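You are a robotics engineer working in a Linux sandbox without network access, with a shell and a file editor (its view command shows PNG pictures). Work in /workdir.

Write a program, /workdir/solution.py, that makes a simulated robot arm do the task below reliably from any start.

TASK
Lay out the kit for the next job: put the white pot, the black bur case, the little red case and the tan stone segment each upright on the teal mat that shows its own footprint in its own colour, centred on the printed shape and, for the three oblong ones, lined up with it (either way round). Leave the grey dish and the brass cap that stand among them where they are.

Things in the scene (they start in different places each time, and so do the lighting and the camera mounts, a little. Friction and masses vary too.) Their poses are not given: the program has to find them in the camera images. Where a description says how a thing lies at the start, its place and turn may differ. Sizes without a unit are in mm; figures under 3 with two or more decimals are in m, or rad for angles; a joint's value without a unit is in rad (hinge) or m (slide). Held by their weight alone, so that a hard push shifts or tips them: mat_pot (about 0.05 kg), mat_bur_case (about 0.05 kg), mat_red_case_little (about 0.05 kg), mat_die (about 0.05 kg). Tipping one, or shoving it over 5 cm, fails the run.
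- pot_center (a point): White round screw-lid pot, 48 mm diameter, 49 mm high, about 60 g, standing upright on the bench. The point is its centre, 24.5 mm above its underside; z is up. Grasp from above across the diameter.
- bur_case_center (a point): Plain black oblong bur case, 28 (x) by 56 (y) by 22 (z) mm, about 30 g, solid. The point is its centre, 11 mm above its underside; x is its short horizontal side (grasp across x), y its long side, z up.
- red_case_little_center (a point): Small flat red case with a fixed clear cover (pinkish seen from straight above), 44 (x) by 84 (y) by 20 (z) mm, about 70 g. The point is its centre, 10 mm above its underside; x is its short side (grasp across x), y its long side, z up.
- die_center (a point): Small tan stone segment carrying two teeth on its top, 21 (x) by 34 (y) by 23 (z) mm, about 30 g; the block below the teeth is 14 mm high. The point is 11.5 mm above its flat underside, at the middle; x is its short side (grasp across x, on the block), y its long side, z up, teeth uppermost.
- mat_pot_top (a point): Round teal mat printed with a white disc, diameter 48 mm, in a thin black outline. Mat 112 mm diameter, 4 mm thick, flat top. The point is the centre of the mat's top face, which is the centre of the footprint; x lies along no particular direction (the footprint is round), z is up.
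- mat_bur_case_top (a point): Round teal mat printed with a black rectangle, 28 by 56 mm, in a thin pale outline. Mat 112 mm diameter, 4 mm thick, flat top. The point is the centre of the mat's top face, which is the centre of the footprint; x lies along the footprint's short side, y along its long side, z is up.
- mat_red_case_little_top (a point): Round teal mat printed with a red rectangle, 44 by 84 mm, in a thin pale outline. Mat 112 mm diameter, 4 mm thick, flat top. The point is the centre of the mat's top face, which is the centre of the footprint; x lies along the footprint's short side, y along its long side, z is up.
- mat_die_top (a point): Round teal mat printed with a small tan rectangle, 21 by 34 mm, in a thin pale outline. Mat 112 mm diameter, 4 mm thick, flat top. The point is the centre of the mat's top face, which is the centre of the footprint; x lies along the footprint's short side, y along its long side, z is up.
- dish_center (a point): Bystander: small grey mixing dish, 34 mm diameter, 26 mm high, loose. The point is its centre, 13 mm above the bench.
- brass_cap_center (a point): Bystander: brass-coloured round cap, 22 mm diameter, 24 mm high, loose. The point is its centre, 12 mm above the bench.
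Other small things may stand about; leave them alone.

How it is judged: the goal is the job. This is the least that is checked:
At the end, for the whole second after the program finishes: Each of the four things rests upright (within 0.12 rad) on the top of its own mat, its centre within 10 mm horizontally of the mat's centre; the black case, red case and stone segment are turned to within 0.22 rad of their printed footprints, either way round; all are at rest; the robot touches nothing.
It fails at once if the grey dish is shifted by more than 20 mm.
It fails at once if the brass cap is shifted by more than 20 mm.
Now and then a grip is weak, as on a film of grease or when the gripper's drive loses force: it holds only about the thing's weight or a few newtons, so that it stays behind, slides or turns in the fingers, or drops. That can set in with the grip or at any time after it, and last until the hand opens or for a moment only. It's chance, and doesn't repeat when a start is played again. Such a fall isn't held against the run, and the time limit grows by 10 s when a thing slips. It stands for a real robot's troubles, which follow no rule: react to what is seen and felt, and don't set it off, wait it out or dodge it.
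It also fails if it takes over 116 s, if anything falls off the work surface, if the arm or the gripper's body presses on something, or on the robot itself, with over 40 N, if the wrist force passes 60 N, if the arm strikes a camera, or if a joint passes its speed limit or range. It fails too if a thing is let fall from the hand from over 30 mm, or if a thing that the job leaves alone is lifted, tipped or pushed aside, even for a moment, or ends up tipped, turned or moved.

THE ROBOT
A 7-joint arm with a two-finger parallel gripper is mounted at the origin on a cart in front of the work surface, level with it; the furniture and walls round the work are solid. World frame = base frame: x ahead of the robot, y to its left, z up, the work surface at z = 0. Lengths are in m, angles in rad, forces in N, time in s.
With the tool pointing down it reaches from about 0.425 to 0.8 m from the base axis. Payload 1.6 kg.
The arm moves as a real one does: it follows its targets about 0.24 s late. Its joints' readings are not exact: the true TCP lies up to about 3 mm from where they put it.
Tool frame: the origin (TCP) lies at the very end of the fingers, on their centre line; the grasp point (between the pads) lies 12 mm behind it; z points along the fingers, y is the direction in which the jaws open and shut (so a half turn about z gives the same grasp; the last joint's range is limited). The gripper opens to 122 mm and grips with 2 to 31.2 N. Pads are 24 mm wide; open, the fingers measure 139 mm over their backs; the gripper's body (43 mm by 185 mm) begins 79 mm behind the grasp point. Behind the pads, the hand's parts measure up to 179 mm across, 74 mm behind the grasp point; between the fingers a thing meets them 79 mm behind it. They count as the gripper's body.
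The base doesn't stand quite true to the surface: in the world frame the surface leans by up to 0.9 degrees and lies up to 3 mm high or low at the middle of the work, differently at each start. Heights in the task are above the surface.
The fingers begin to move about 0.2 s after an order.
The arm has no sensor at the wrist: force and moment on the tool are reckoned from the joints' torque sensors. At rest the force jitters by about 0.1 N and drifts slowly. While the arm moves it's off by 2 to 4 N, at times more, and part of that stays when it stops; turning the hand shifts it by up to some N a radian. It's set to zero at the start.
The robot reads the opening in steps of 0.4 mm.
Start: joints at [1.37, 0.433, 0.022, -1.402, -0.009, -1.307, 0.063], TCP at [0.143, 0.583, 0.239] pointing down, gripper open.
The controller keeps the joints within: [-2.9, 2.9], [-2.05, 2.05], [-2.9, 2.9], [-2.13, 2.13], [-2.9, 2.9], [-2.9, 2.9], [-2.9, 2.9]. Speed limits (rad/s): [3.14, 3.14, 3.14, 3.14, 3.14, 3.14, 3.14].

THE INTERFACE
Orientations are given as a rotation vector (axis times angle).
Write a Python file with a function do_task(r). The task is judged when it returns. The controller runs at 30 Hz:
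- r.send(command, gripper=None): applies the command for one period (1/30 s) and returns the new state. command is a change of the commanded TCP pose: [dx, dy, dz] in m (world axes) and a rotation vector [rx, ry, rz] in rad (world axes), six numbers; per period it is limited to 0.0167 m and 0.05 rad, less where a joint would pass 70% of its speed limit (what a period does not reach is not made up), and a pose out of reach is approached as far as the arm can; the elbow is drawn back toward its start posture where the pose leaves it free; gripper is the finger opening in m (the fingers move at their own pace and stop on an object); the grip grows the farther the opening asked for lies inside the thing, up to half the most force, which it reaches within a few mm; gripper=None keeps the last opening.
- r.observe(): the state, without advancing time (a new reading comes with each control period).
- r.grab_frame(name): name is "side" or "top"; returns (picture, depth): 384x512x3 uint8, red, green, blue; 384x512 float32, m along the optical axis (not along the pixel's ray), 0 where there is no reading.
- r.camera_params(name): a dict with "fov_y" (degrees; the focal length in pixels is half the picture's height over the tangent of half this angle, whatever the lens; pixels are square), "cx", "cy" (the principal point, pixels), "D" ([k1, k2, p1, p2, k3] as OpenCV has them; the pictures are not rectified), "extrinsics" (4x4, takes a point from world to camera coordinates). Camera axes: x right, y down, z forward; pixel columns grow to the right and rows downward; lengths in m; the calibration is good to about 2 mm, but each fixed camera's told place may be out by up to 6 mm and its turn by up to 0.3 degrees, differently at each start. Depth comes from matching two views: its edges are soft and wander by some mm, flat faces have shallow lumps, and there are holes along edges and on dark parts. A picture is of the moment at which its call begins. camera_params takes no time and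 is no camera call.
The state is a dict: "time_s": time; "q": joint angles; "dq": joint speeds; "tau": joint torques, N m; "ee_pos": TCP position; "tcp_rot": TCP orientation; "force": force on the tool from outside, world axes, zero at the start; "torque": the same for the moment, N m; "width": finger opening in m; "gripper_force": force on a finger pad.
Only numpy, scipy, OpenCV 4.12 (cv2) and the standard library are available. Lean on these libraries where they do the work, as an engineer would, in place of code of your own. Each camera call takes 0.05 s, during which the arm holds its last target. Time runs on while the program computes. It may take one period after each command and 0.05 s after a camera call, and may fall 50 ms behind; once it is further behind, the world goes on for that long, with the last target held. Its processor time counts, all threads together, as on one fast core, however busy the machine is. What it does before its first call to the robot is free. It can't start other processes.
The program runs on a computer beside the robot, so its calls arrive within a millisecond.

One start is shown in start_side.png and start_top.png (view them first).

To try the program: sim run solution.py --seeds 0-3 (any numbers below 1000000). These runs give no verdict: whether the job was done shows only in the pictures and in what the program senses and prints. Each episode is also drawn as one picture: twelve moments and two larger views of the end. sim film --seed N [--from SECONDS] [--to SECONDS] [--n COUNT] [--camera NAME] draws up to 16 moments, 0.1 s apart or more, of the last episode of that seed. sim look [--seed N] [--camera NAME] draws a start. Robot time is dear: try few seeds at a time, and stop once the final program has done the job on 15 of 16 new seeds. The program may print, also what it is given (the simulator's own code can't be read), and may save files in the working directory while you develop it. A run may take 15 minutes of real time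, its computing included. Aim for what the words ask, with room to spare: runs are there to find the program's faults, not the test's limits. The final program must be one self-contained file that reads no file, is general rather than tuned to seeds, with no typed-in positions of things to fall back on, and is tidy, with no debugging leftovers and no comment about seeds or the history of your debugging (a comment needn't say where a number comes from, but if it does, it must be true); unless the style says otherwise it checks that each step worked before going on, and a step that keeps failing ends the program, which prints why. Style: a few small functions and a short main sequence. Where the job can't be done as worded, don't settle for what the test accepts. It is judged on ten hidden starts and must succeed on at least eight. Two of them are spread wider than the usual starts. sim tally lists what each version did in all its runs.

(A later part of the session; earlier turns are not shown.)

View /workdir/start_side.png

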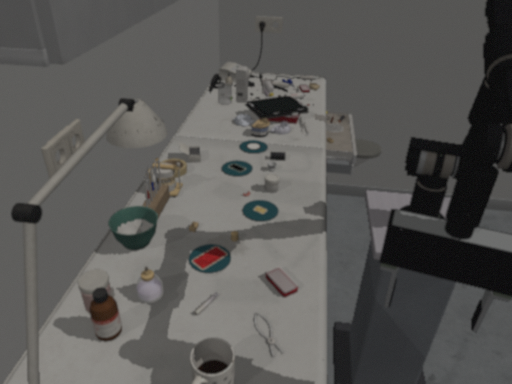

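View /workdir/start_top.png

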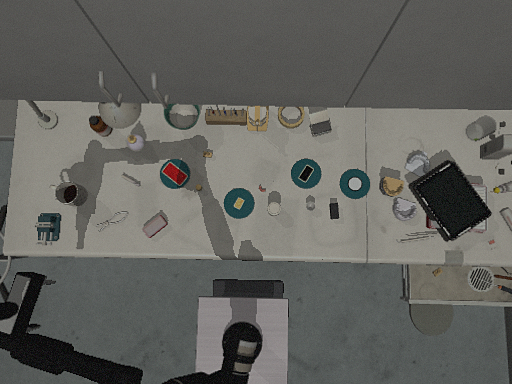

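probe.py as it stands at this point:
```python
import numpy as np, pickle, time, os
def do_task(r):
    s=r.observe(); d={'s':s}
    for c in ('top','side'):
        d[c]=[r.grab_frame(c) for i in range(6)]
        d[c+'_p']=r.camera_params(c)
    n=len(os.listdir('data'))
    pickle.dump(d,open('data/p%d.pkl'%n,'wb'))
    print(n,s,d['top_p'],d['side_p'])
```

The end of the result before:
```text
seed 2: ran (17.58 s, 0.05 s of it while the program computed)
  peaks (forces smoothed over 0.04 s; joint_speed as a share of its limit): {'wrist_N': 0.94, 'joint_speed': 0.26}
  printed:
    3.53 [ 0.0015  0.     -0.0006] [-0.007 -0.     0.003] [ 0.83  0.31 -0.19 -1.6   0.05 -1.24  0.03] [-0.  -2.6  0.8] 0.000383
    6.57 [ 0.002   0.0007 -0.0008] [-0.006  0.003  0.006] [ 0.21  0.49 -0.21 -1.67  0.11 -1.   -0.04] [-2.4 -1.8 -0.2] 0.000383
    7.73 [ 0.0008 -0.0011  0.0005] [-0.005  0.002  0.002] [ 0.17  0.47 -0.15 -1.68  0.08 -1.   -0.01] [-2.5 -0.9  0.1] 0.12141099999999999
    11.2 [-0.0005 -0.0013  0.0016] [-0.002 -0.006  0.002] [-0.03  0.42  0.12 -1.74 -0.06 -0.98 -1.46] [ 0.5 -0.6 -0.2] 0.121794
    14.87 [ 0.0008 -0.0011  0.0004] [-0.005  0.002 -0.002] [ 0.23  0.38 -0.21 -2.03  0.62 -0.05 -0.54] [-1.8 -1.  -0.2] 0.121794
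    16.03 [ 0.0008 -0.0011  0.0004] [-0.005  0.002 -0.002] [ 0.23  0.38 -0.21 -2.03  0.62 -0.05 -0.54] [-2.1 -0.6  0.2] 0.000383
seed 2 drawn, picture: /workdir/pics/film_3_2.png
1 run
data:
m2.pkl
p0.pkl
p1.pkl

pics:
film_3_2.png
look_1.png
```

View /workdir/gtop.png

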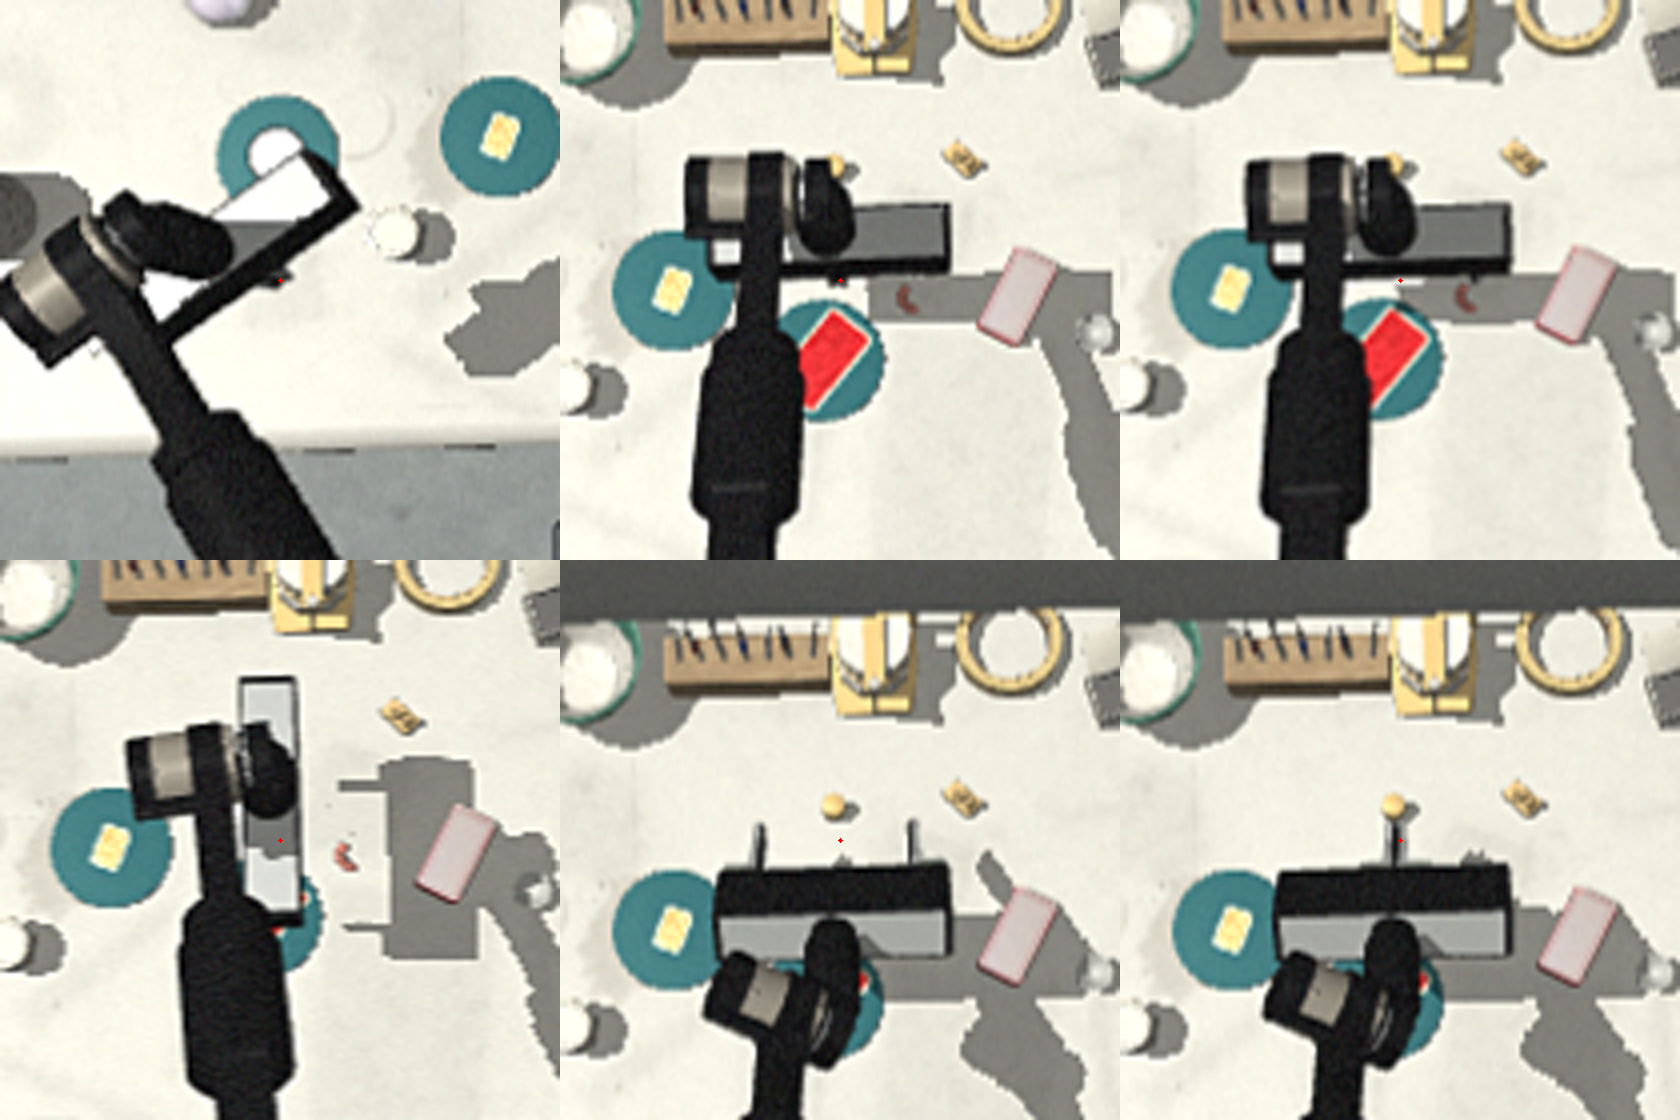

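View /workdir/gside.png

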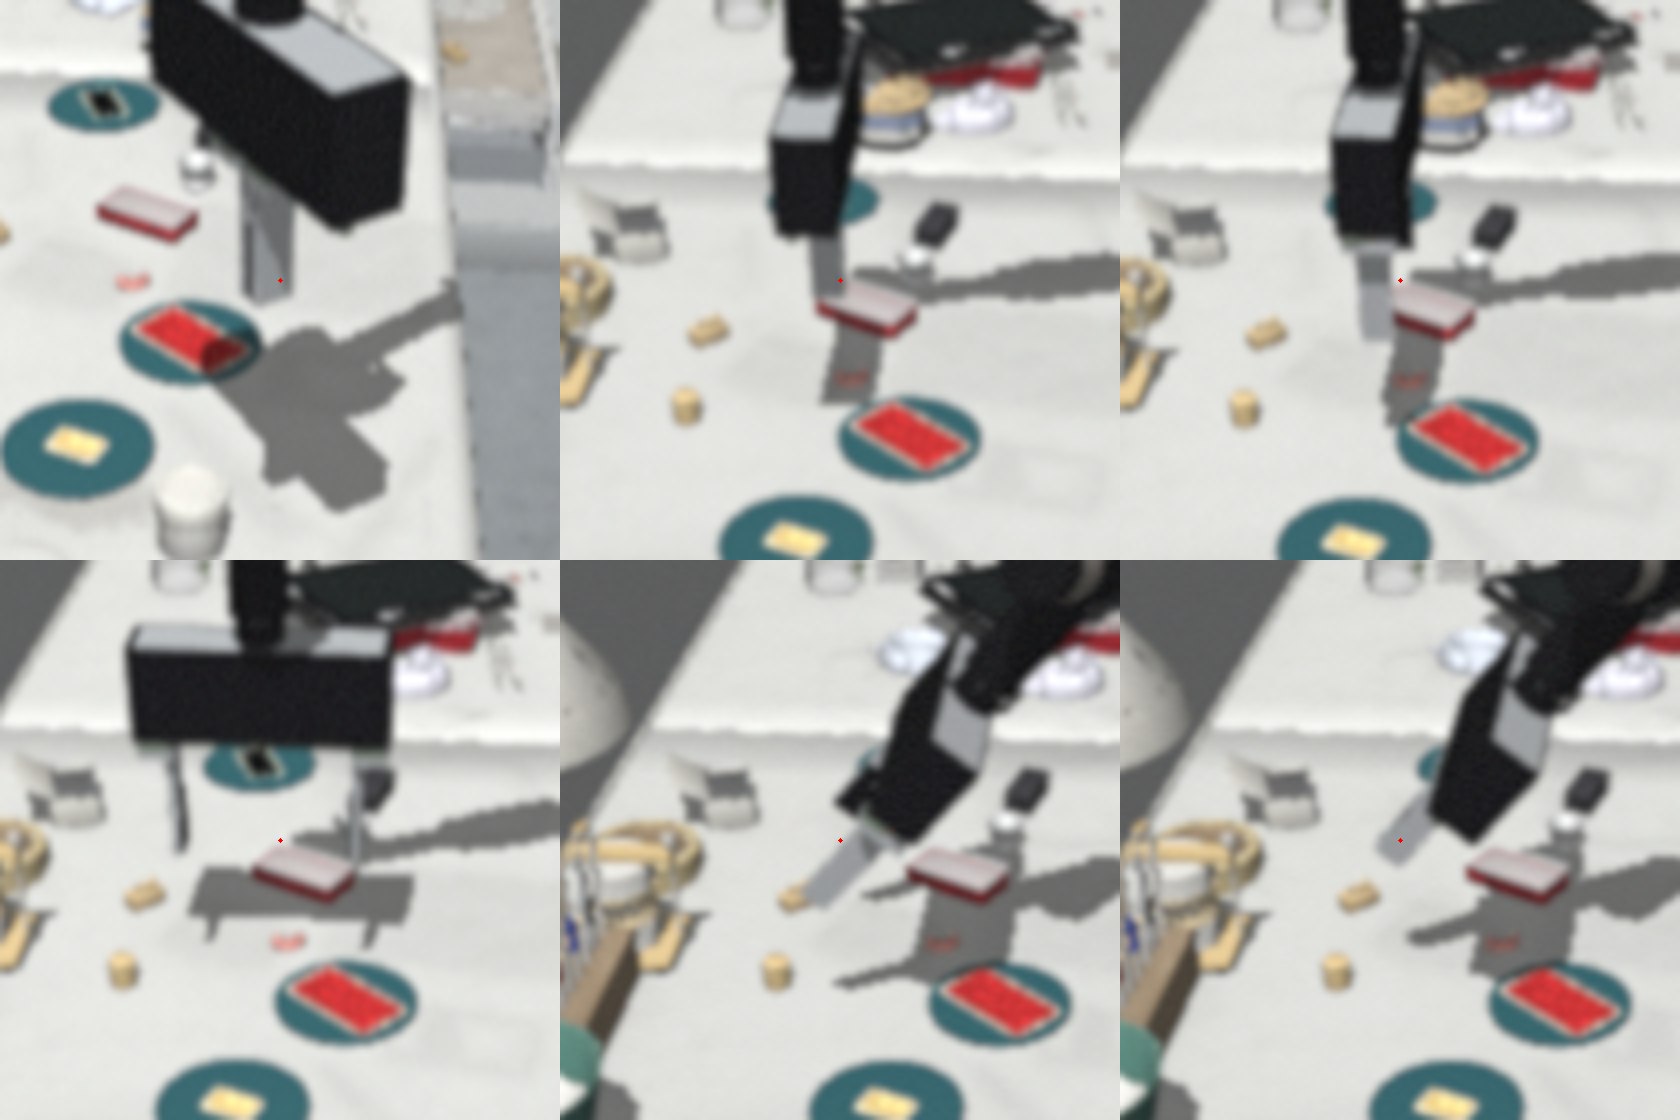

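```bash
cd /workdir; cat > probe.py <<'E'
import numpy as np, pickle, hashlib
def do_task(r):
    s=r.observe(); d={'s':s}
    for c,n in (('top',6),('side',1)):
        d[c]=[r.grab_frame(c) for i in range(n)]
        d[c+'_p']=r.camera_params(c)
    n=hashlib.md5(d['top_p']['extrinsics'].tobytes()).hexdigest()[:4]
    pickle.dump(d,open('data/p%s.pkl'%n,'wb'))
    print(n)
E
sim run probe.py --seeds 3-15 | grep -v -e peaks -e printed | paste - -
cat > v3.py <<'E'
import pickle,numpy as np,cv2,glob
o=[]
for fn in sorted(glob.glob('data/[pm]*.pkl')):
    d=pickle.load(open(fn,'rb'));c='top'
    p=d[c+'_p'];f=192/np.tan(np.radians(p['fov_y']/2));K=np.array([[f,0,p['cx']],[0,f,p['cy']],[0,0,1]]);T=p['extrinsics']
    X,Y=np.meshgrid(np.arange(.92,.28,-.002),np.arange(.55,-.55,-.002),indexing='ij')
    uv=cv2.projectPoints(np.stack([X,Y,0*X],-1).reshape(-1,3),cv2.Rodrigues(T[:3,:3])[0],T[:3,3],K,p['D'])[0].reshape(*X.shape,2).astype(np.float32)
    im=np.mean([x[0] for x in d[c]],0).astype(np.uint8)[...,::-1]
    q=cv2.remap(im,uv,None,cv2.INTER_CUBIC)
    cv2.rectangle(q,(100,60),(450,260),(255,0,0),1);cv2.putText(q,fn[5:-4],(5,315),0,.6,(0,0,255),2);o.append(q)
while len(o)%3:o.append(o[0]*0)
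cv2.imwrite('all.png',np.vstack([np.hstack(o[i:i+3]) for i in range(0,len(o),3)]))
E
python3 v3.py
```

View /workdir/all.png

```text
seed 3: ran (1.65 s)	    508c
seed 4: ran (1.65 s)	    1142
seed 5: ran (1.65 s)	    316b
seed 6: ran (1.65 s)	    ba38
seed 7: ran (1.65 s)	    0f7b
seed 8: ran (1.65 s)	    a35d
seed 9: ran (1.65 s)	    9fc5
seed 10: ran (1.65 s)	    646a
seed 11: ran (1.65 s)	    7cbf
seed 12: ran (1.65 s)	    7350
seed 13: ran (1.65 s)	    2a6a
seed 14: ran (1.65 s)	    cc26
seed 15: ran (1.65 s)	    0d87
13 run
```

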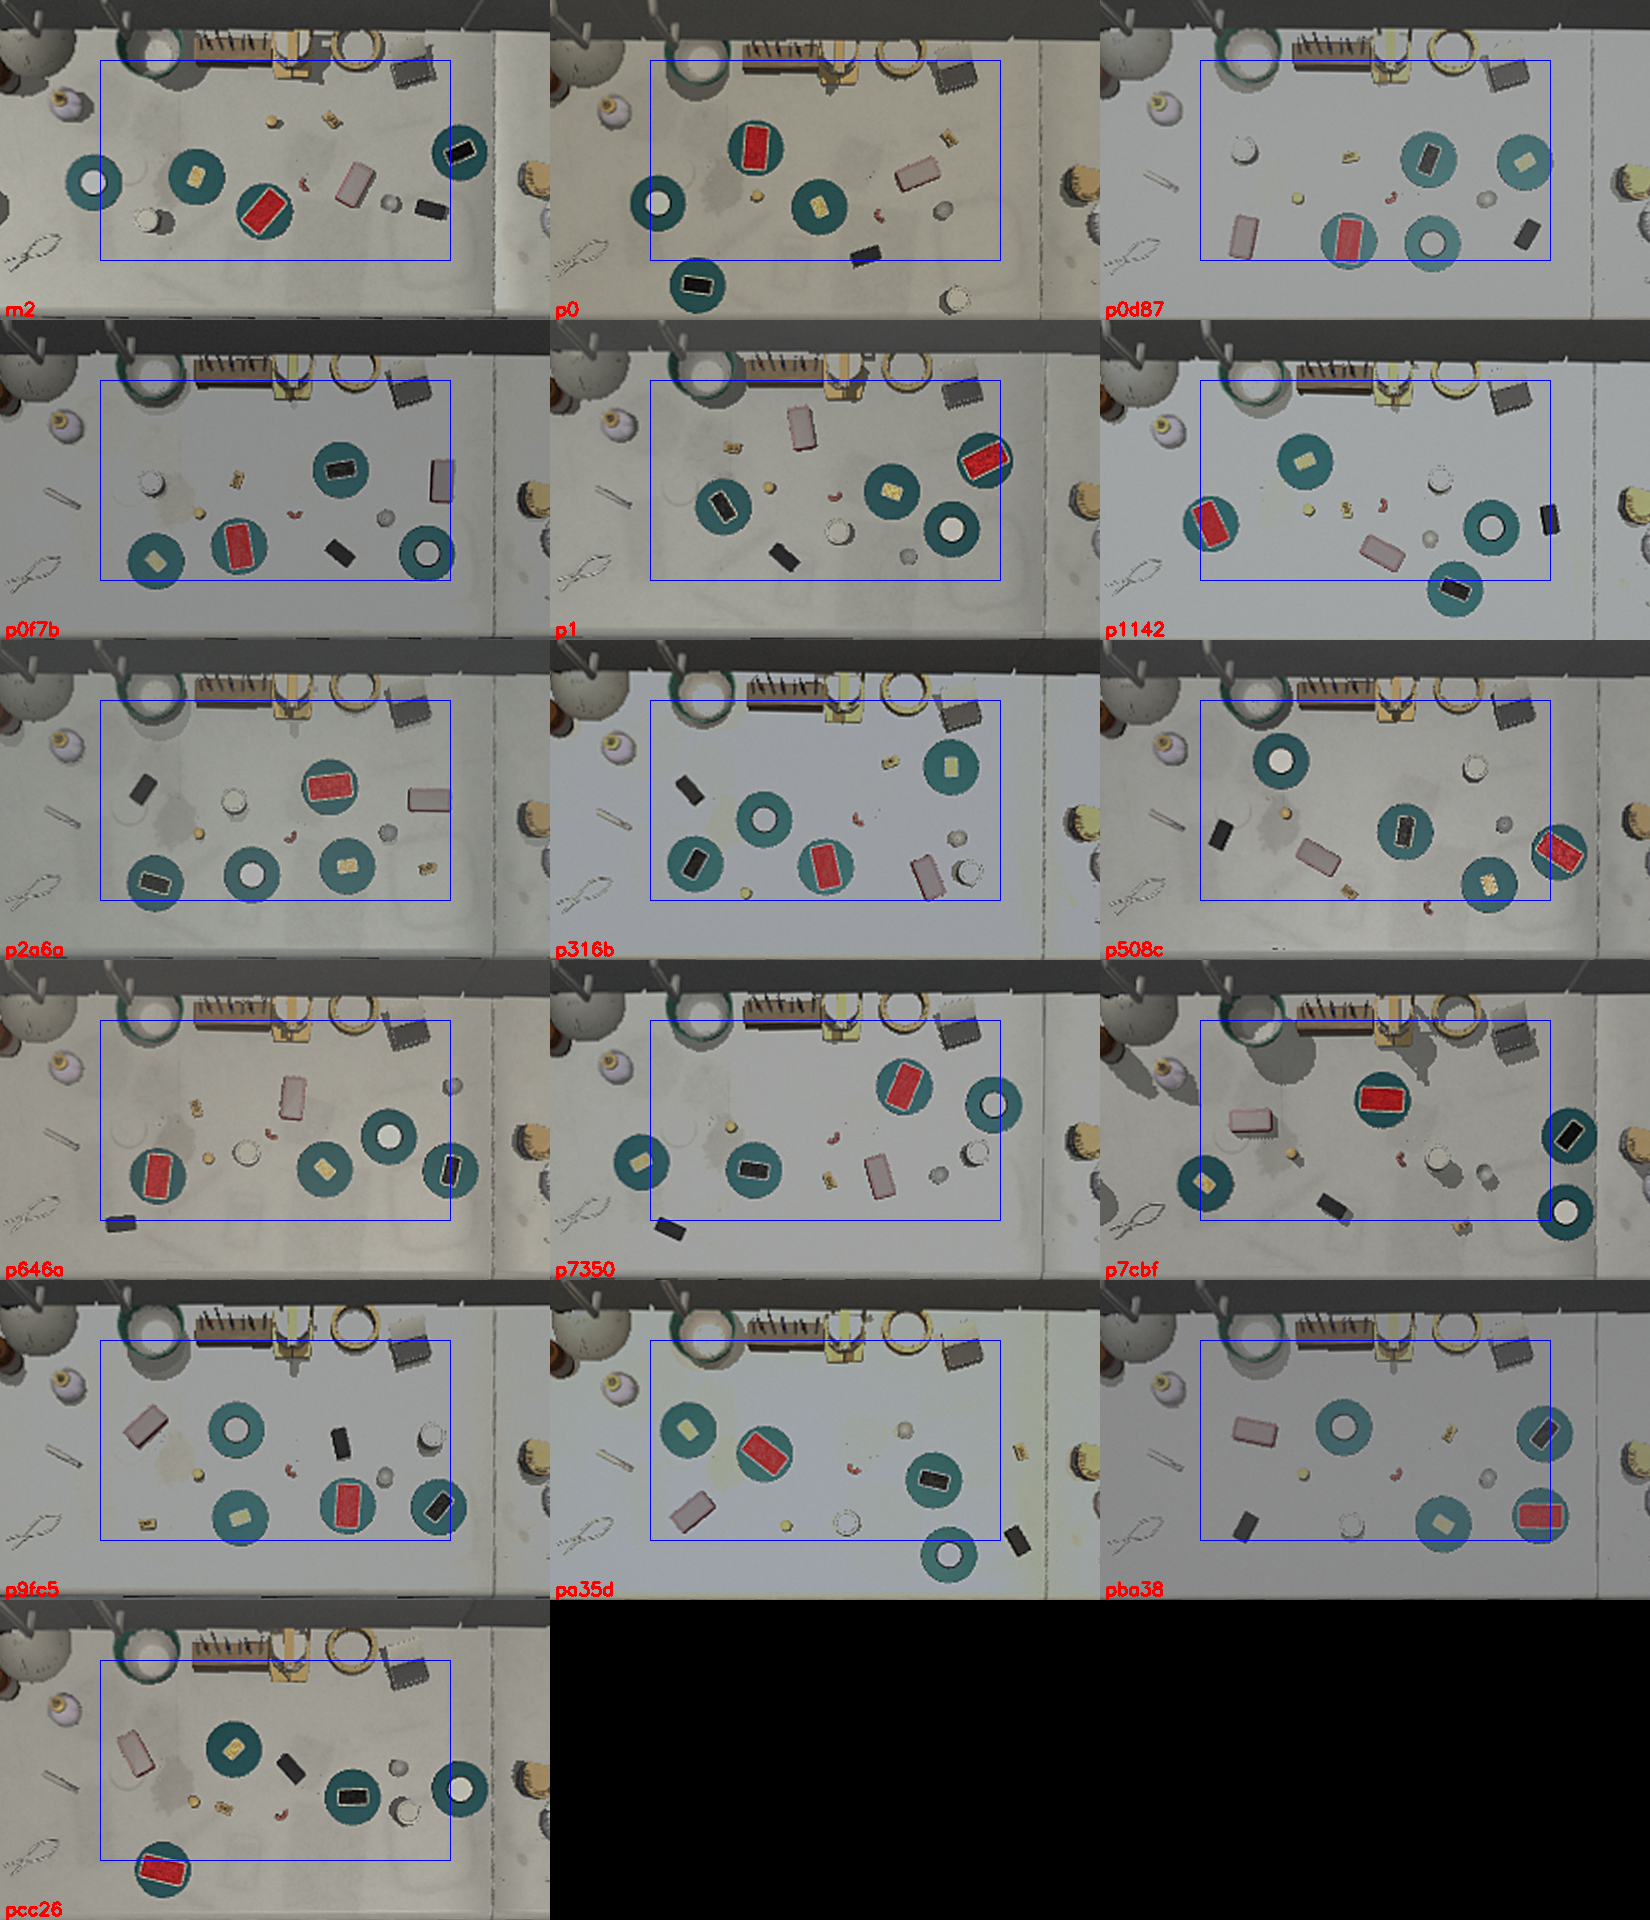

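```bash
cd /workdir; cat > v4.py <<'E'
import pickle,numpy as np,cv2,glob
# rough positions read off the overview (pot,bur,red,die,cap,dish) for inspection only
L={'m2':[(147,219),(431,209),(356,185),(332,120),(272,121),(391,202)],'p0':[(958,298),(865,256),(917,174),(949,137),(756,195),(943,210)],
'p0d87':[(1244,150),(1527,234),(1244,237),(1350,156),(1297,198),(1487,199)],'p0f7b':[(151,483),(340,553),(442,481),(237,480),(199,513),(386,518)],
'p1142':[(1440,478),(1550,519),(1382,553),(1346,509),(1308,510),(1430,539)],'p2a6a':[(234,800),(143,789),(430,800),(428,868),(198,833),(388,833)],
'p316b':[(970,873),(690,790),(928,877),(890,762),(746,892),(957,838)],'p646a':[(247,1153),(121,1223),(293,1098),(196,1108),(208,1158),(452,1085)],
'p7cbf':[(1438,1157),(1332,1207),(1251,1120),(1461,1226),(1291,1153),(1484,1172)],'pa35d':[(846,1522),(1017,1540),(692,1511),(1020,1451),(786,1525),(905,1430)],
'pba38':[(1351,1525),(1246,1526),(1255,1431),(1449,1433),(1303,1474),(1488,1477)],'pcc26':[(405,1411+400),(291,1768),(135,1753),(224,1808),(194,1801),(399,1768)]}
rows=[]
for k,v in L.items():
    d=pickle.load(open(f'data/{k}.pkl','rb'));c='top'
    p=d[c+'_p'];f=192/np.tan(np.radians(p['fov_y']/2));K=np.array([[f,0,p['cx']],[0,f,p['cy']],[0,0,1]]);T=p['extrinsics']
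    im=np.mean([x[0] for x in d[c]],0).astype(np.float32)[...,::-1].copy()
    b=np.median(im[150:230,150:350].reshape(-1,3),0);print(k,b[::-1].round())
    o=[]
    for u,w in v:
        P=np.array([[.92-(w%320)*.002,.55-(u%550)*.002,0]])
        uv=cv2.projectPoints(P,cv2.Rodrigues(T[:3,:3])[0],T[:3,3],K,p['D'])[0].ravel().round().astype(int)
        q=im[uv[1]-14:uv[1]+14,uv[0]-14:uv[0]+14]/b
        print('   ',q[13:16,13:16].mean((0,1))[::-1].round(2),end='')
        o.append(cv2.resize(np.clip(q*190,0,255).astype(np.uint8),None,fx=5,fy=5,interpolation=0))
    print()
    rows.append(np.vstack(o))
cv2.imwrite('all.png',np.hstack(rows))
E
python3 v4.py
```

View /workdir/all.png

```text
m2 [157. 156. 146.]
    [1.11 1.11 1.08]    [0.3  0.3  0.32]    [0.88 0.84 0.87]    [0.68 0.59 0.44]    [1.08 0.94 0.67]    [0.96 0.96 0.98]
p0 [152. 148. 134.]
    [1.09 1.08 1.06]    [0.29 0.29 0.31]    [0.9  0.86 0.88]    [0.68 0.59 0.44]    [1.08 0.93 0.66]    [0.86 0.87 0.88]
p0d87 [157. 159. 158.]
    [1.   1.   1.01]    [0.43 0.43 0.43]    [0.87 0.81 0.81]    [0.83 0.76 0.58]    [1.02 1.03 0.77]    [0.97 0.96 0.94]
p0f7b [141. 142. 141.]
    [1. 1. 1.]    [0.29 0.28 0.3 ]    [0.77 0.74 0.74]    [0.8  0.69 0.48]    [0.97 0.92 0.62]    [0.83 0.83 0.82]
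p1142 [161. 165. 166.]
    [1. 1. 1.]    [0.32 0.31 0.32]    [0.85 0.79 0.79]    [0.73 0.63 0.44]    [1.02 1.02 0.7 ]    [0.95 0.94 0.9 ]
p2a6a [152. 154. 148.]
    [1.06 1.05 1.03]    [0.38 0.38 0.39]    [0.84 0.81 0.82]    [0.71 0.63 0.5 ]    [1.08 0.95 0.69]    [0.81 0.82 0.83]
p316b [155. 159. 162.]
    [1. 1. 1.]    [0.33 0.31 0.3 ]    [0.84 0.78 0.77]    [0.74 0.68 0.46]    [1.01 1.   0.66]    [0.96 0.92 0.85]
p646a [162. 158. 148.]
    [1.05 1.04 1.02]    [0.38 0.38 0.4 ]    [0.9  0.86 0.88]    [0.74 0.65 0.52]    [1.07 0.93 0.68]    [0.84 0.84 0.85]
p7cbf [150. 149. 143.]
    [1.06 1.05 1.03]    [0.3  0.3  0.32]    [0.94 0.89 0.92]    [0.67 0.58 0.44]    [1.08 0.94 0.66]    [0.94 0.94 0.96]
pa35d [158. 164. 165.]
    [1.   1.   1.03]    [0.34 0.31 0.3 ]    [0.83 0.77 0.78]    [0.74 0.61 0.41]    [1.02 1.02 0.67]    [0.97 0.91 0.83]
pba38 [138. 139. 139.]
    [1.01 1.01 1.01]    [0.42 0.42 0.43]    [0.88 0.82 0.82]    [0.79 0.71 0.56]    [1.02 1.02 0.77]    [0.94 0.95 0.93]
pcc26 [160. 156. 148.]
    [1.06 1.05 1.03]    [0.29 0.29 0.31]    [0.88 0.84 0.86]    [0.71 0.61 0.46]    [1.1  0.96 0.68]    [0.89 0.89 0.9 ]
```

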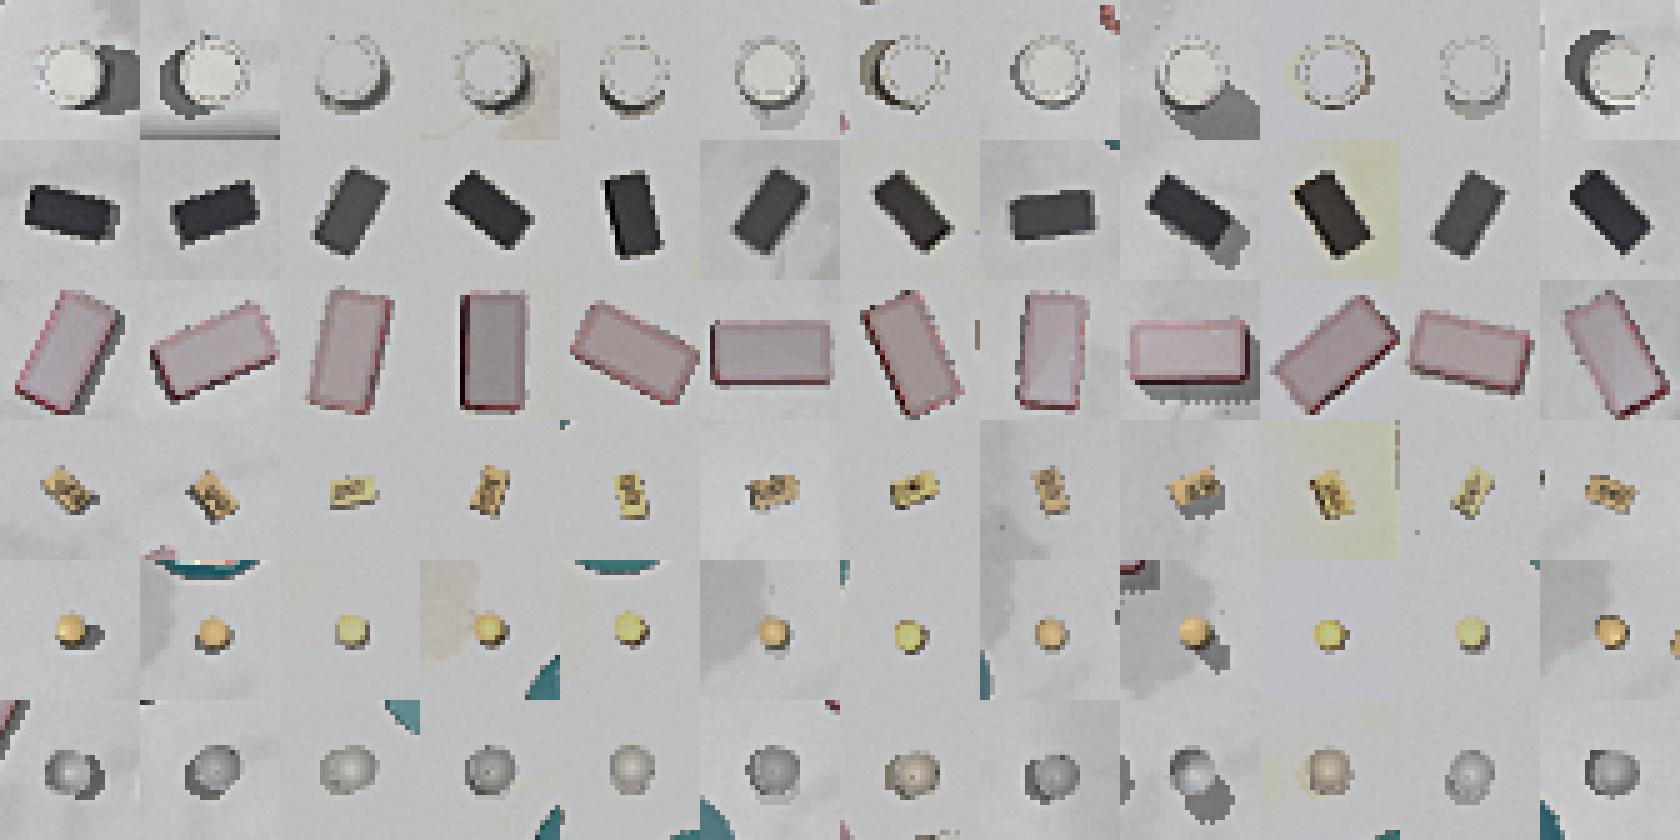

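```bash
cd /workdir; cat > v5.py <<'E'
import pickle,numpy as np,cv2,glob
from scipy.spatial.transform import Rotation as R
from scipy.optimize import least_squares
from scipy import ndimage as ni
d=pickle.load(open('data/m2.pkl','rb'))
H=np.zeros((50,80))
for c in ('top','side'):
    D=np.array([f[1] for f in d[c]]);dp=D.sum(0)/np.maximum((D>0).sum(0),1)
    p=d[c+'_p'];f=192/np.tan(np.radians(p['fov_y']/2))
    u,v=np.meshgrid(np.arange(512),np.arange(384))
    xy=cv2.undistortPoints(np.stack([u,v],-1).reshape(-1,1,2).astype(float),np.array([[f,0,p['cx']],[0,f,p['cy']],[0,0,1]]),p['D']).reshape(384,512,2)
    P=np.dstack([xy*dp[...,None],dp]);T=np.linalg.inv(p['extrinsics']);W=(P@T[:3,:3].T+T[:3,3])[dp>0]
    if c=='top':
      print('    ',' '.join('%2d'%abs(round(y*100)) for y in np.arange(.7,-.6,-.025)))
      for x in np.arange(.85,.25,-.02):
        m=W[abs(W[:,0]-x)<.01]
        print('%.2f'%x,' '.join('%2d'%max(-1,round(100*np.max(m[abs(m[:,1]-y)<.0125,2],initial=-.01))) for y in np.arange(.7,-.6,-.025)))
L=d['log'];print(np.array([[s['time_s'],*s['ee_pos'],*s['force'],s['width']] for s in L[95:200:3]]).round(4))
c='top';p=d[c+'_p'];f=192/np.tan(np.radians(p['fov_y']/2));K=np.array([[f,0,p['cx']],[0,f,p['cy']],[0,0,1]]);T=p['extrinsics']
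o=[]
for s,fr in d['shots']:
    im=np.clip(np.mean([x[0] for x in fr[c]],0)[...,::-1]*1.4,0,255).astype(np.uint8)
    B=np.array([[a*.0215,b*.0925,-z] for a in(-1,1) for b in (-1,1) for z in(.091,.165)])
    uv=cv2.projectPoints(R.from_rotvec(s['tcp_rot']).apply(B)+s['ee_pos']+[.003,.004,0],cv2.Rodrigues(T[:3,:3])[0],T[:3,3],K,p['D'])[0][:,0]
    c0=uv.mean(0).round().astype(int)-45
    q=cv2.resize(im[c0[1]:c0[1]+90,c0[0]:c0[0]+90],None,fx=6,fy=6,interpolation=0)
    for w in uv: cv2.circle(q,tuple(((w-c0+.5)*6).astype(int)),2,(0,0,255),-1)
    o.append(q)
cv2.imwrite(f'gtop.png',np.vstack([np.hstack(o[:3]),np.hstack(o[3:])]))
E
python3 v5.py
```

View /workdir/gtop.png

```text
     70 68 65 62 60 57 55 52 50 47 45 42 40 37 35 32 30 27 25 22 20 17 15 12 10  7  5  2  0  3  5  8 10 13 15 18 20 23 25 28 30 33 35 38 40 43 45 48 50 53 55 58
0.85  3  3 -1  1  4  4 -1 -1 -1 -1 -1 -1 -1  3  2  2 -1 -1 -1 -1 -1  3 -1 -1 -1  4 -1 -1 -1 -1 -1 -1 -1  1  2  2 -1  1 -1 -1 -1 -1 -1  2  0  2  2  2  2  2  2  1
0.83  7  9  5  6  8 10  5 -1 -1 -1 -1 -1 -1  4  5  5 -1  6  7  7  9 10  5  6  9  9  6  7  9 -1 -1  9  5  6  4  9  5  5  5  6  6  4  6  5  8  6  8  3  2  7  9  7
0.81 17 10 16  9 12 14 15 -1 -1 -1 -1 -1 -1  9 13 13 14 12 16 13 16  6  8 11 16 14 14 14 14 14 13  8 13  3  1  1 13 13  6 10  4 14  0  0 15 14 12 15 12 14 14 14
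0.79 20 23  3 20  2  6 21 21 -1 -1 -1 -1  5 12 19 20 18 20 17 19 22  5  6 15 19 22  8 22 21 15 10 21  1  2  3  3 22  5 17 18  3  1 19 20 22 19 20 19  0 20 19 17
0.77 26 29 29  2 27  7 26 26 29 -1 -1  3  8  1  1 25 25 28  6 26 28  1  1  2  1 28  3 25 28 26  9 25 25  2  3 28 27  3 23  3 27  1  0  0  1  0  0 27 24  0  0  0
0.75  3 31 32  2 35 32 12 13 32 31  4  3  2 16  1 30  2 30 33  5  4 33  1  1  1 33  1  1 34  2  1 34 28  1  0 33  1 29 29  2 31 33 34 32  0 31  0 33 33  0 29  0
0.73  2  2 41 39 36 37 37 40 36 39 38  5 40  4  1  1 37 39 39  1 38 41 40  1  1  1 40  1 41  1  1 39 36  1  0 39  1 38 34  0 38  1  1  1 40  0  0 36  0  0  0 40
0.71  2  2  2 43 46  1  1 42 43 44 45 46 44 46  1  1 43 44 42 47  1 43 45 46 47  1 45  1 42 45  1 43 42  1 42 44 41  0 44  1 44  1  1  0  0  0  0  0 43  0 42  0
0.69  2  2  2 49 46  2 51  2 53 52  3 27 52 52 51 49 50 49 52 49 50  1 53 53  1 50 47  2 51  1  1 49 48  1  1 51 51 50 48  1 48 47  0 49  1 51  0 49  0 52  0 49
0.67  2  2  2  2 56  2 59 57 59 53 60 55 58 59 60 59 52 56 55  1  1  1 59 56 59  1 59  2 59 59  1 57 58  2 58 57 57 58  1  1 58 58 58  1  1  0 55  0 59 57 54  0
0.65  2  2  2  2  2  2 62 68 72 76 81 85 89 92 97 102 105 105 105 104 104 104 104 104 104 104 104 104 103 103 103 103 103 103 102 102 102 102 101 101 101 101 101 100 100 98 93 89 84 80 75 71
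0.63  2  2  1  1  2  2  2  2  1 75 78 79 81 93 95  1 105 105 105 104 104 97 99 103 103 103 104 103 103 103 103 103 103 99 102 102 101 101 101 101 101 101 99 100 98 97 94 87 81 79 69 69
0.61  2  2  1  1  2  2  2  2  1  1  2  2  1  2  2  1  1  1 79  1  2  2 79  1  1  0  1  1  1  1  1  1  1  1  1  1  1  1  1  1  1  1  1  1  1  1  1  0  1  1  0  1
0.59  2  2  1  2  2  2  2  2  1  2  2  1  2  2  2  2  1  1  2  1  2  2  2  2  1  1  1  1  1  1  1  1  1  1  2  2  1  1  1  1  1  1  1  1  1  1  1  2  4  4  2  2
0.57  2  2  3  3  2  2  2  2  1  2  2  2  2  2  2  2  1  2  2  1  2  2  2  1  1  1  1  0  0  1  1  1  1  2  3  3  1  1  1  1  1  1  1  1  1  1  1  5  6  5  5  3
0.55  5  5  7  7  6  2  2  2  1  2  2  2  2  2  2  2  1  1  2  1  2  1  1  1  1  1  1  1  1  1  1  1  1  3  3  3  1  1  0  1  1  1  1  1  1  0  0  5  5  5  5  3
0.53  6  9  9  8  8  8  2  2  2  2  2  2  2  2  2  2  1  1  1  1  2  1  1  1  1  1  1  1  1  1  1  1  1  3  3  3  2  2  2  1  1  1  0  1  1  1  0  0  5  5  4  0
0.51  3  8  9  5  7  9  2  2  2  2  2  2  2  2  2  2  1  2  4  2  1  1  1  1  1  1  1  1  1  1  1  1  1  2  2  2  1  3  2  2  3  2  1  1  1  1  0  0  0  2  1  1
0.49  2  7  8  6  9  9  2  2  2  2  2  2  1  2  2  1  1  5  6  5  1  1  1  1  1  1  1  1  1  1  1  1  1  1  1  1  1  2  1  2  3  3  2  1  1  1  0  0  1  1  2  1
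0.47  2  4  8  7  8  2  2  2  2  1  2  2  1  1  1  1  1  5  6  6  1  1  2  1  1  1  1  1  1  1  1  1  1  1  1  1  2  1  1  1  1  1  1  1  1  0  0  0  0  2  2  2
0.45  3  2  2  2  2  2  2  2  2  1  2  1  2  2  1  1  1  3  6  6  1  1  1  1  1  1  1  1  1  1  1  1  0  1  1  1  1  1  1  1  1  1  1  0  0  0  1  0  0  1  2  2
0.43  6  5  2  2  2  2  2  2  2  2  2  2  2  2  1  1  1  1  1  1  1  1  1  1  1  1  1  1  1  1  2  1  1  0  1  1  1  1  1  1  1  1  1  1  0  0  1  1  0  1  1  1
0.41  7  7  2  2  2  2  2  2  2  2  2  2  2  2  2  1  1  1  1  1  1  2  1  1  1  1  0  1  1  1  1  1  1  1  1  1  0  0  1  1  1  1  1  1  0  0  0  1  0  0  0  0
0.39  7  7  2  1  2  2  1  2  2  2  2  2  1  1  1  1  1  1  1  1  2  2  2  1  1  1  1  0  1  1  1  1  1  1  0  0  0  0  1  1  0  0  0  1  0  1  1  1  0  0  0  0
0.37  6  6  2  1  2  2  1  2  2  2  2  2  1  1  1  1  1  1  1  1  2  2  2  1  1  1  1  1  1  1  1  1  1  1  1  0  1  1  1  1  0  0  1  1  1  1  0  0  0  0  0  0
0.35  5  3  2  1  1  1  1  2  2  2  1  1  1  1  1  1  1  1  1  1  1  1  1  1  1  1  1  1  1  1  1  1  1  1  1  1  1  1  1  1  0  0  1  1  1  1  0  0  0  0  0  0
0.33  4  3  2  1  1  1  1  2  1  1  1  1  1  1  1  1  1  1  1  1  1  1  1  1  1  1  1  1  1  1  0  1  0  1  1  0  0  0  1  0  0  1  0  1  1  1  0  0  0  0  0  0
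0.31  2  2  2  1  1  1  1  1  1  1  1  1  1  2  1  2  2  1  1  1  1  1  1  1  1  0  1  1  1  1  1  1  1  1  1  0  0  0  1  0  0  1  0  1  1  0  0  0  0  0  0  0
0.29  0  0  1  1  1  1  1  0  0  0  0  0  0  1  0 -1  0  0  0  0  0  1  0  1  0 -1 -1  0  0  0  0  0 -1  0  1 -1  0  0  0 -1 -1 -1 -1 -1 -1 -1 -1 -1  0 -1 -1  0
0.27 -1 -1 -1 -1 -1 -1 -1 -1 -1 -1 -1 -1 -1 -1 -1 -1 -1 -1 -1 -1 -1 -1 -1 -1 -1 -1 -1 -1 -1 -1 -1 -1 -1 -1 -1 -1 -1 -1 -1 -1 -1 -1 -1 -1 -1 -1 -1 -1 -1 -1 -1 -1
[[ 3.8000e+00  4.2210e-01  3.0010e-01  2.3990e-01 -6.0510e-01 -1.6946e+00
   1.7450e+00  4.0000e-04]
 [ 3.9000e+00  4.2150e-01  2.9940e-01  2.4000e-01 -5.6810e-01 -1.3472e+00
   1.4767e+00  4.0000e-04]
 [ 4.0000e+00  4.2110e-01  2.9860e-01  2.3960e-01 -1.6740e-01 -1.1549e+00
   1.0557e+00  4.0000e-04]
 [ 4.1000e+00  4.2070e-01  2.9740e-01  2.3810e-01 -4.3480e-01 -3.2590e-01
   8.0220e-01  4.0000e-04]
 [ 4.2000e+00  4.2480e-01  2.8900e-01  2.3540e-01 -2.0292e+00  3.0100e-02
   1.0661e+00  4.0000e-04]
 [ 4.3000e+00  4.2900e-01  2.7970e-01  2.3150e-01 -4.4790e-01 -8.8760e-01
   1.2190e-01  4.0000e-04]
 [ 4.4000e+00  4.3500e-01  2.6650e-01  2.2720e-01  7.3200e-01  4.7900e-02
   7.4210e-01  4.0000e-04]
 [ 4.5000e+00  4.4200e-01  2.5090e-01  2.2280e-01 -2.5291e+00  7.2850e-01
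   2.0470e-01  4.0000e-04]
 [ 4.6000e+00  4.4950e-01  2.3420e-01  2.1790e-01 -4.4840e-01 -1.6339e+00
  -8.1600e-02  4.0000e-04]
 [ 4.7000e+00  4.5730e-01  2.1620e-01  2.1020e-01  1.7820e-01 -1.6448e+00
  -5.6960e-01  4.0000e-04]
 [ 4.8000e+00  4.6570e-01  1.9730e-01  2.0260e-01 -1.0658e+00 -5.0520e-01
  -1.6170e-01  4.0000e-04]
 [ 4.9000e+00  4.7440e-01  1.7750e-01  1.9470e-01 -1.6333e+00 -1.4228e+00
  -4.1030e-01  4.0000e-04]
 [ 5.0000e+00  4.8320e-01  1.5730e-01  1.8660e-01 -1.5909e+00 -6.9000e-03
  -1.5717e+00  4.0000e-04]
 [ 5.1000e+00  4.9210e-01  1.3680e-01  1.7840e-01 -1.6500e+00 -1.6270e+00
  -8.1600e-01  4.0000e-04]
 [ 5.2000e+00  5.0090e-01  1.1660e-01  1.7030e-01 -2.4953e+00 -1.3998e+00
   5.4000e-02  4.0000e-04]
 [ 5.3000e+00  5.0870e-01  9.6600e-02  1.6190e-01 -2.0265e+00 -6.5650e-01
   4.7100e-01  4.0000e-04]
 [ 5.4000e+00  5.1500e-01  7.7300e-02  1.5320e-01 -8.7150e-01 -9.6040e-01
   1.2299e+00  4.0000e-04]
 [ 5.5000e+00  5.2090e-01  5.9500e-02  1.4520e-01 -1.8492e+00 -1.1924e+00
   6.7400e-02  4.0000e-04]
 [ 5.6000e+00  5.2780e-01  4.3400e-02  1.3900e-01 -9.6300e-01 -1.3359e+00
  -3.2220e-01  4.0000e-04]
 [ 5.7000e+00  5.3360e-01  2.8300e-02  1.3360e-01 -1.2892e+00 -1.2932e+00
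   1.0657e+00  4.0000e-04]
 [ 5.8000e+00  5.3970e-01  1.5200e-02  1.2930e-01 -2.3914e+00 -1.1587e+00
   2.6340e-01  4.0000e-04]
 [ 5.9000e+00  5.4440e-01  4.5000e-03  1.2560e-01 -3.1883e+00  4.7510e-01
   1.4800e-01  4.0000e-04]
 [ 6.0000e+00  5.4730e-01 -1.1000e-03  1.2300e-01 -1.9694e+00 -1.4990e+00
   2.5490e-01  4.0000e-04]
 [ 6.1000e+00  5.4920e-01 -2.0000e-04  1.2140e-01 -1.7795e+00 -4.1570e-01
  -3.8340e-01  4.0000e-04]
 [ 6.2000e+00  5.5010e-01  6.0000e-04  1.2090e-01 -1.2608e+00 -1.3553e+00
   1.9280e-01  4.0000e-04]
 [ 6.3000e+00  5.5070e-01  1.8000e-03  1.2040e-01 -4.5590e-01 -3.0846e+00
  -3.4460e-01  4.0000e-04]
 [ 6.4000e+00  5.5120e-01  3.6000e-03  1.1990e-01 -1.4733e+00 -1.4655e+00
   6.7300e-02  4.0000e-04]
 [ 6.5000e+00  5.5160e-01  1.9000e-03  1.1950e-01 -3.1303e+00 -2.2615e+00
  -6.2130e-01  4.0000e-04]
 [ 6.8000e+00  5.5190e-01 -8.0000e-04  1.1860e-01 -8.6420e-01 -1.4718e+00
  -6.1730e-01  4.0000e-04]
 [ 6.9000e+00  5.5150e-01 -1.1000e-03  1.1920e-01 -1.1458e+00 -9.4410e-01
  -2.4160e-01  4.0000e-04]
 [ 7.0000e+00  5.5120e-01 -1.2000e-03  1.1980e-01 -1.4831e+00 -1.2062e+00
   2.5550e-01  2.7000e-03]
 [ 7.1000e+00  5.5110e-01 -1.2000e-03  1.2020e-01 -1.9454e+00 -1.4974e+00
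  -2.3500e-02  1.8800e-02]
 [ 7.2000e+00  5.5100e-01 -1.2000e-03  1.2040e-01 -2.3374e+00 -9.9940e-01
   2.8030e-01  3.7900e-02]
 [ 7.3000e+00  5.5090e-01 -1.1000e-03  1.2050e-01 -2.4061e+00 -1.1180e+00
   2.9290e-01  5.7400e-02]
 [ 7.4000e+00  5.5090e-01 -1.1000e-03  1.2050e-01 -2.4003e+00 -7.5130e-01
   2.3910e-01  7.7000e-02]]
```

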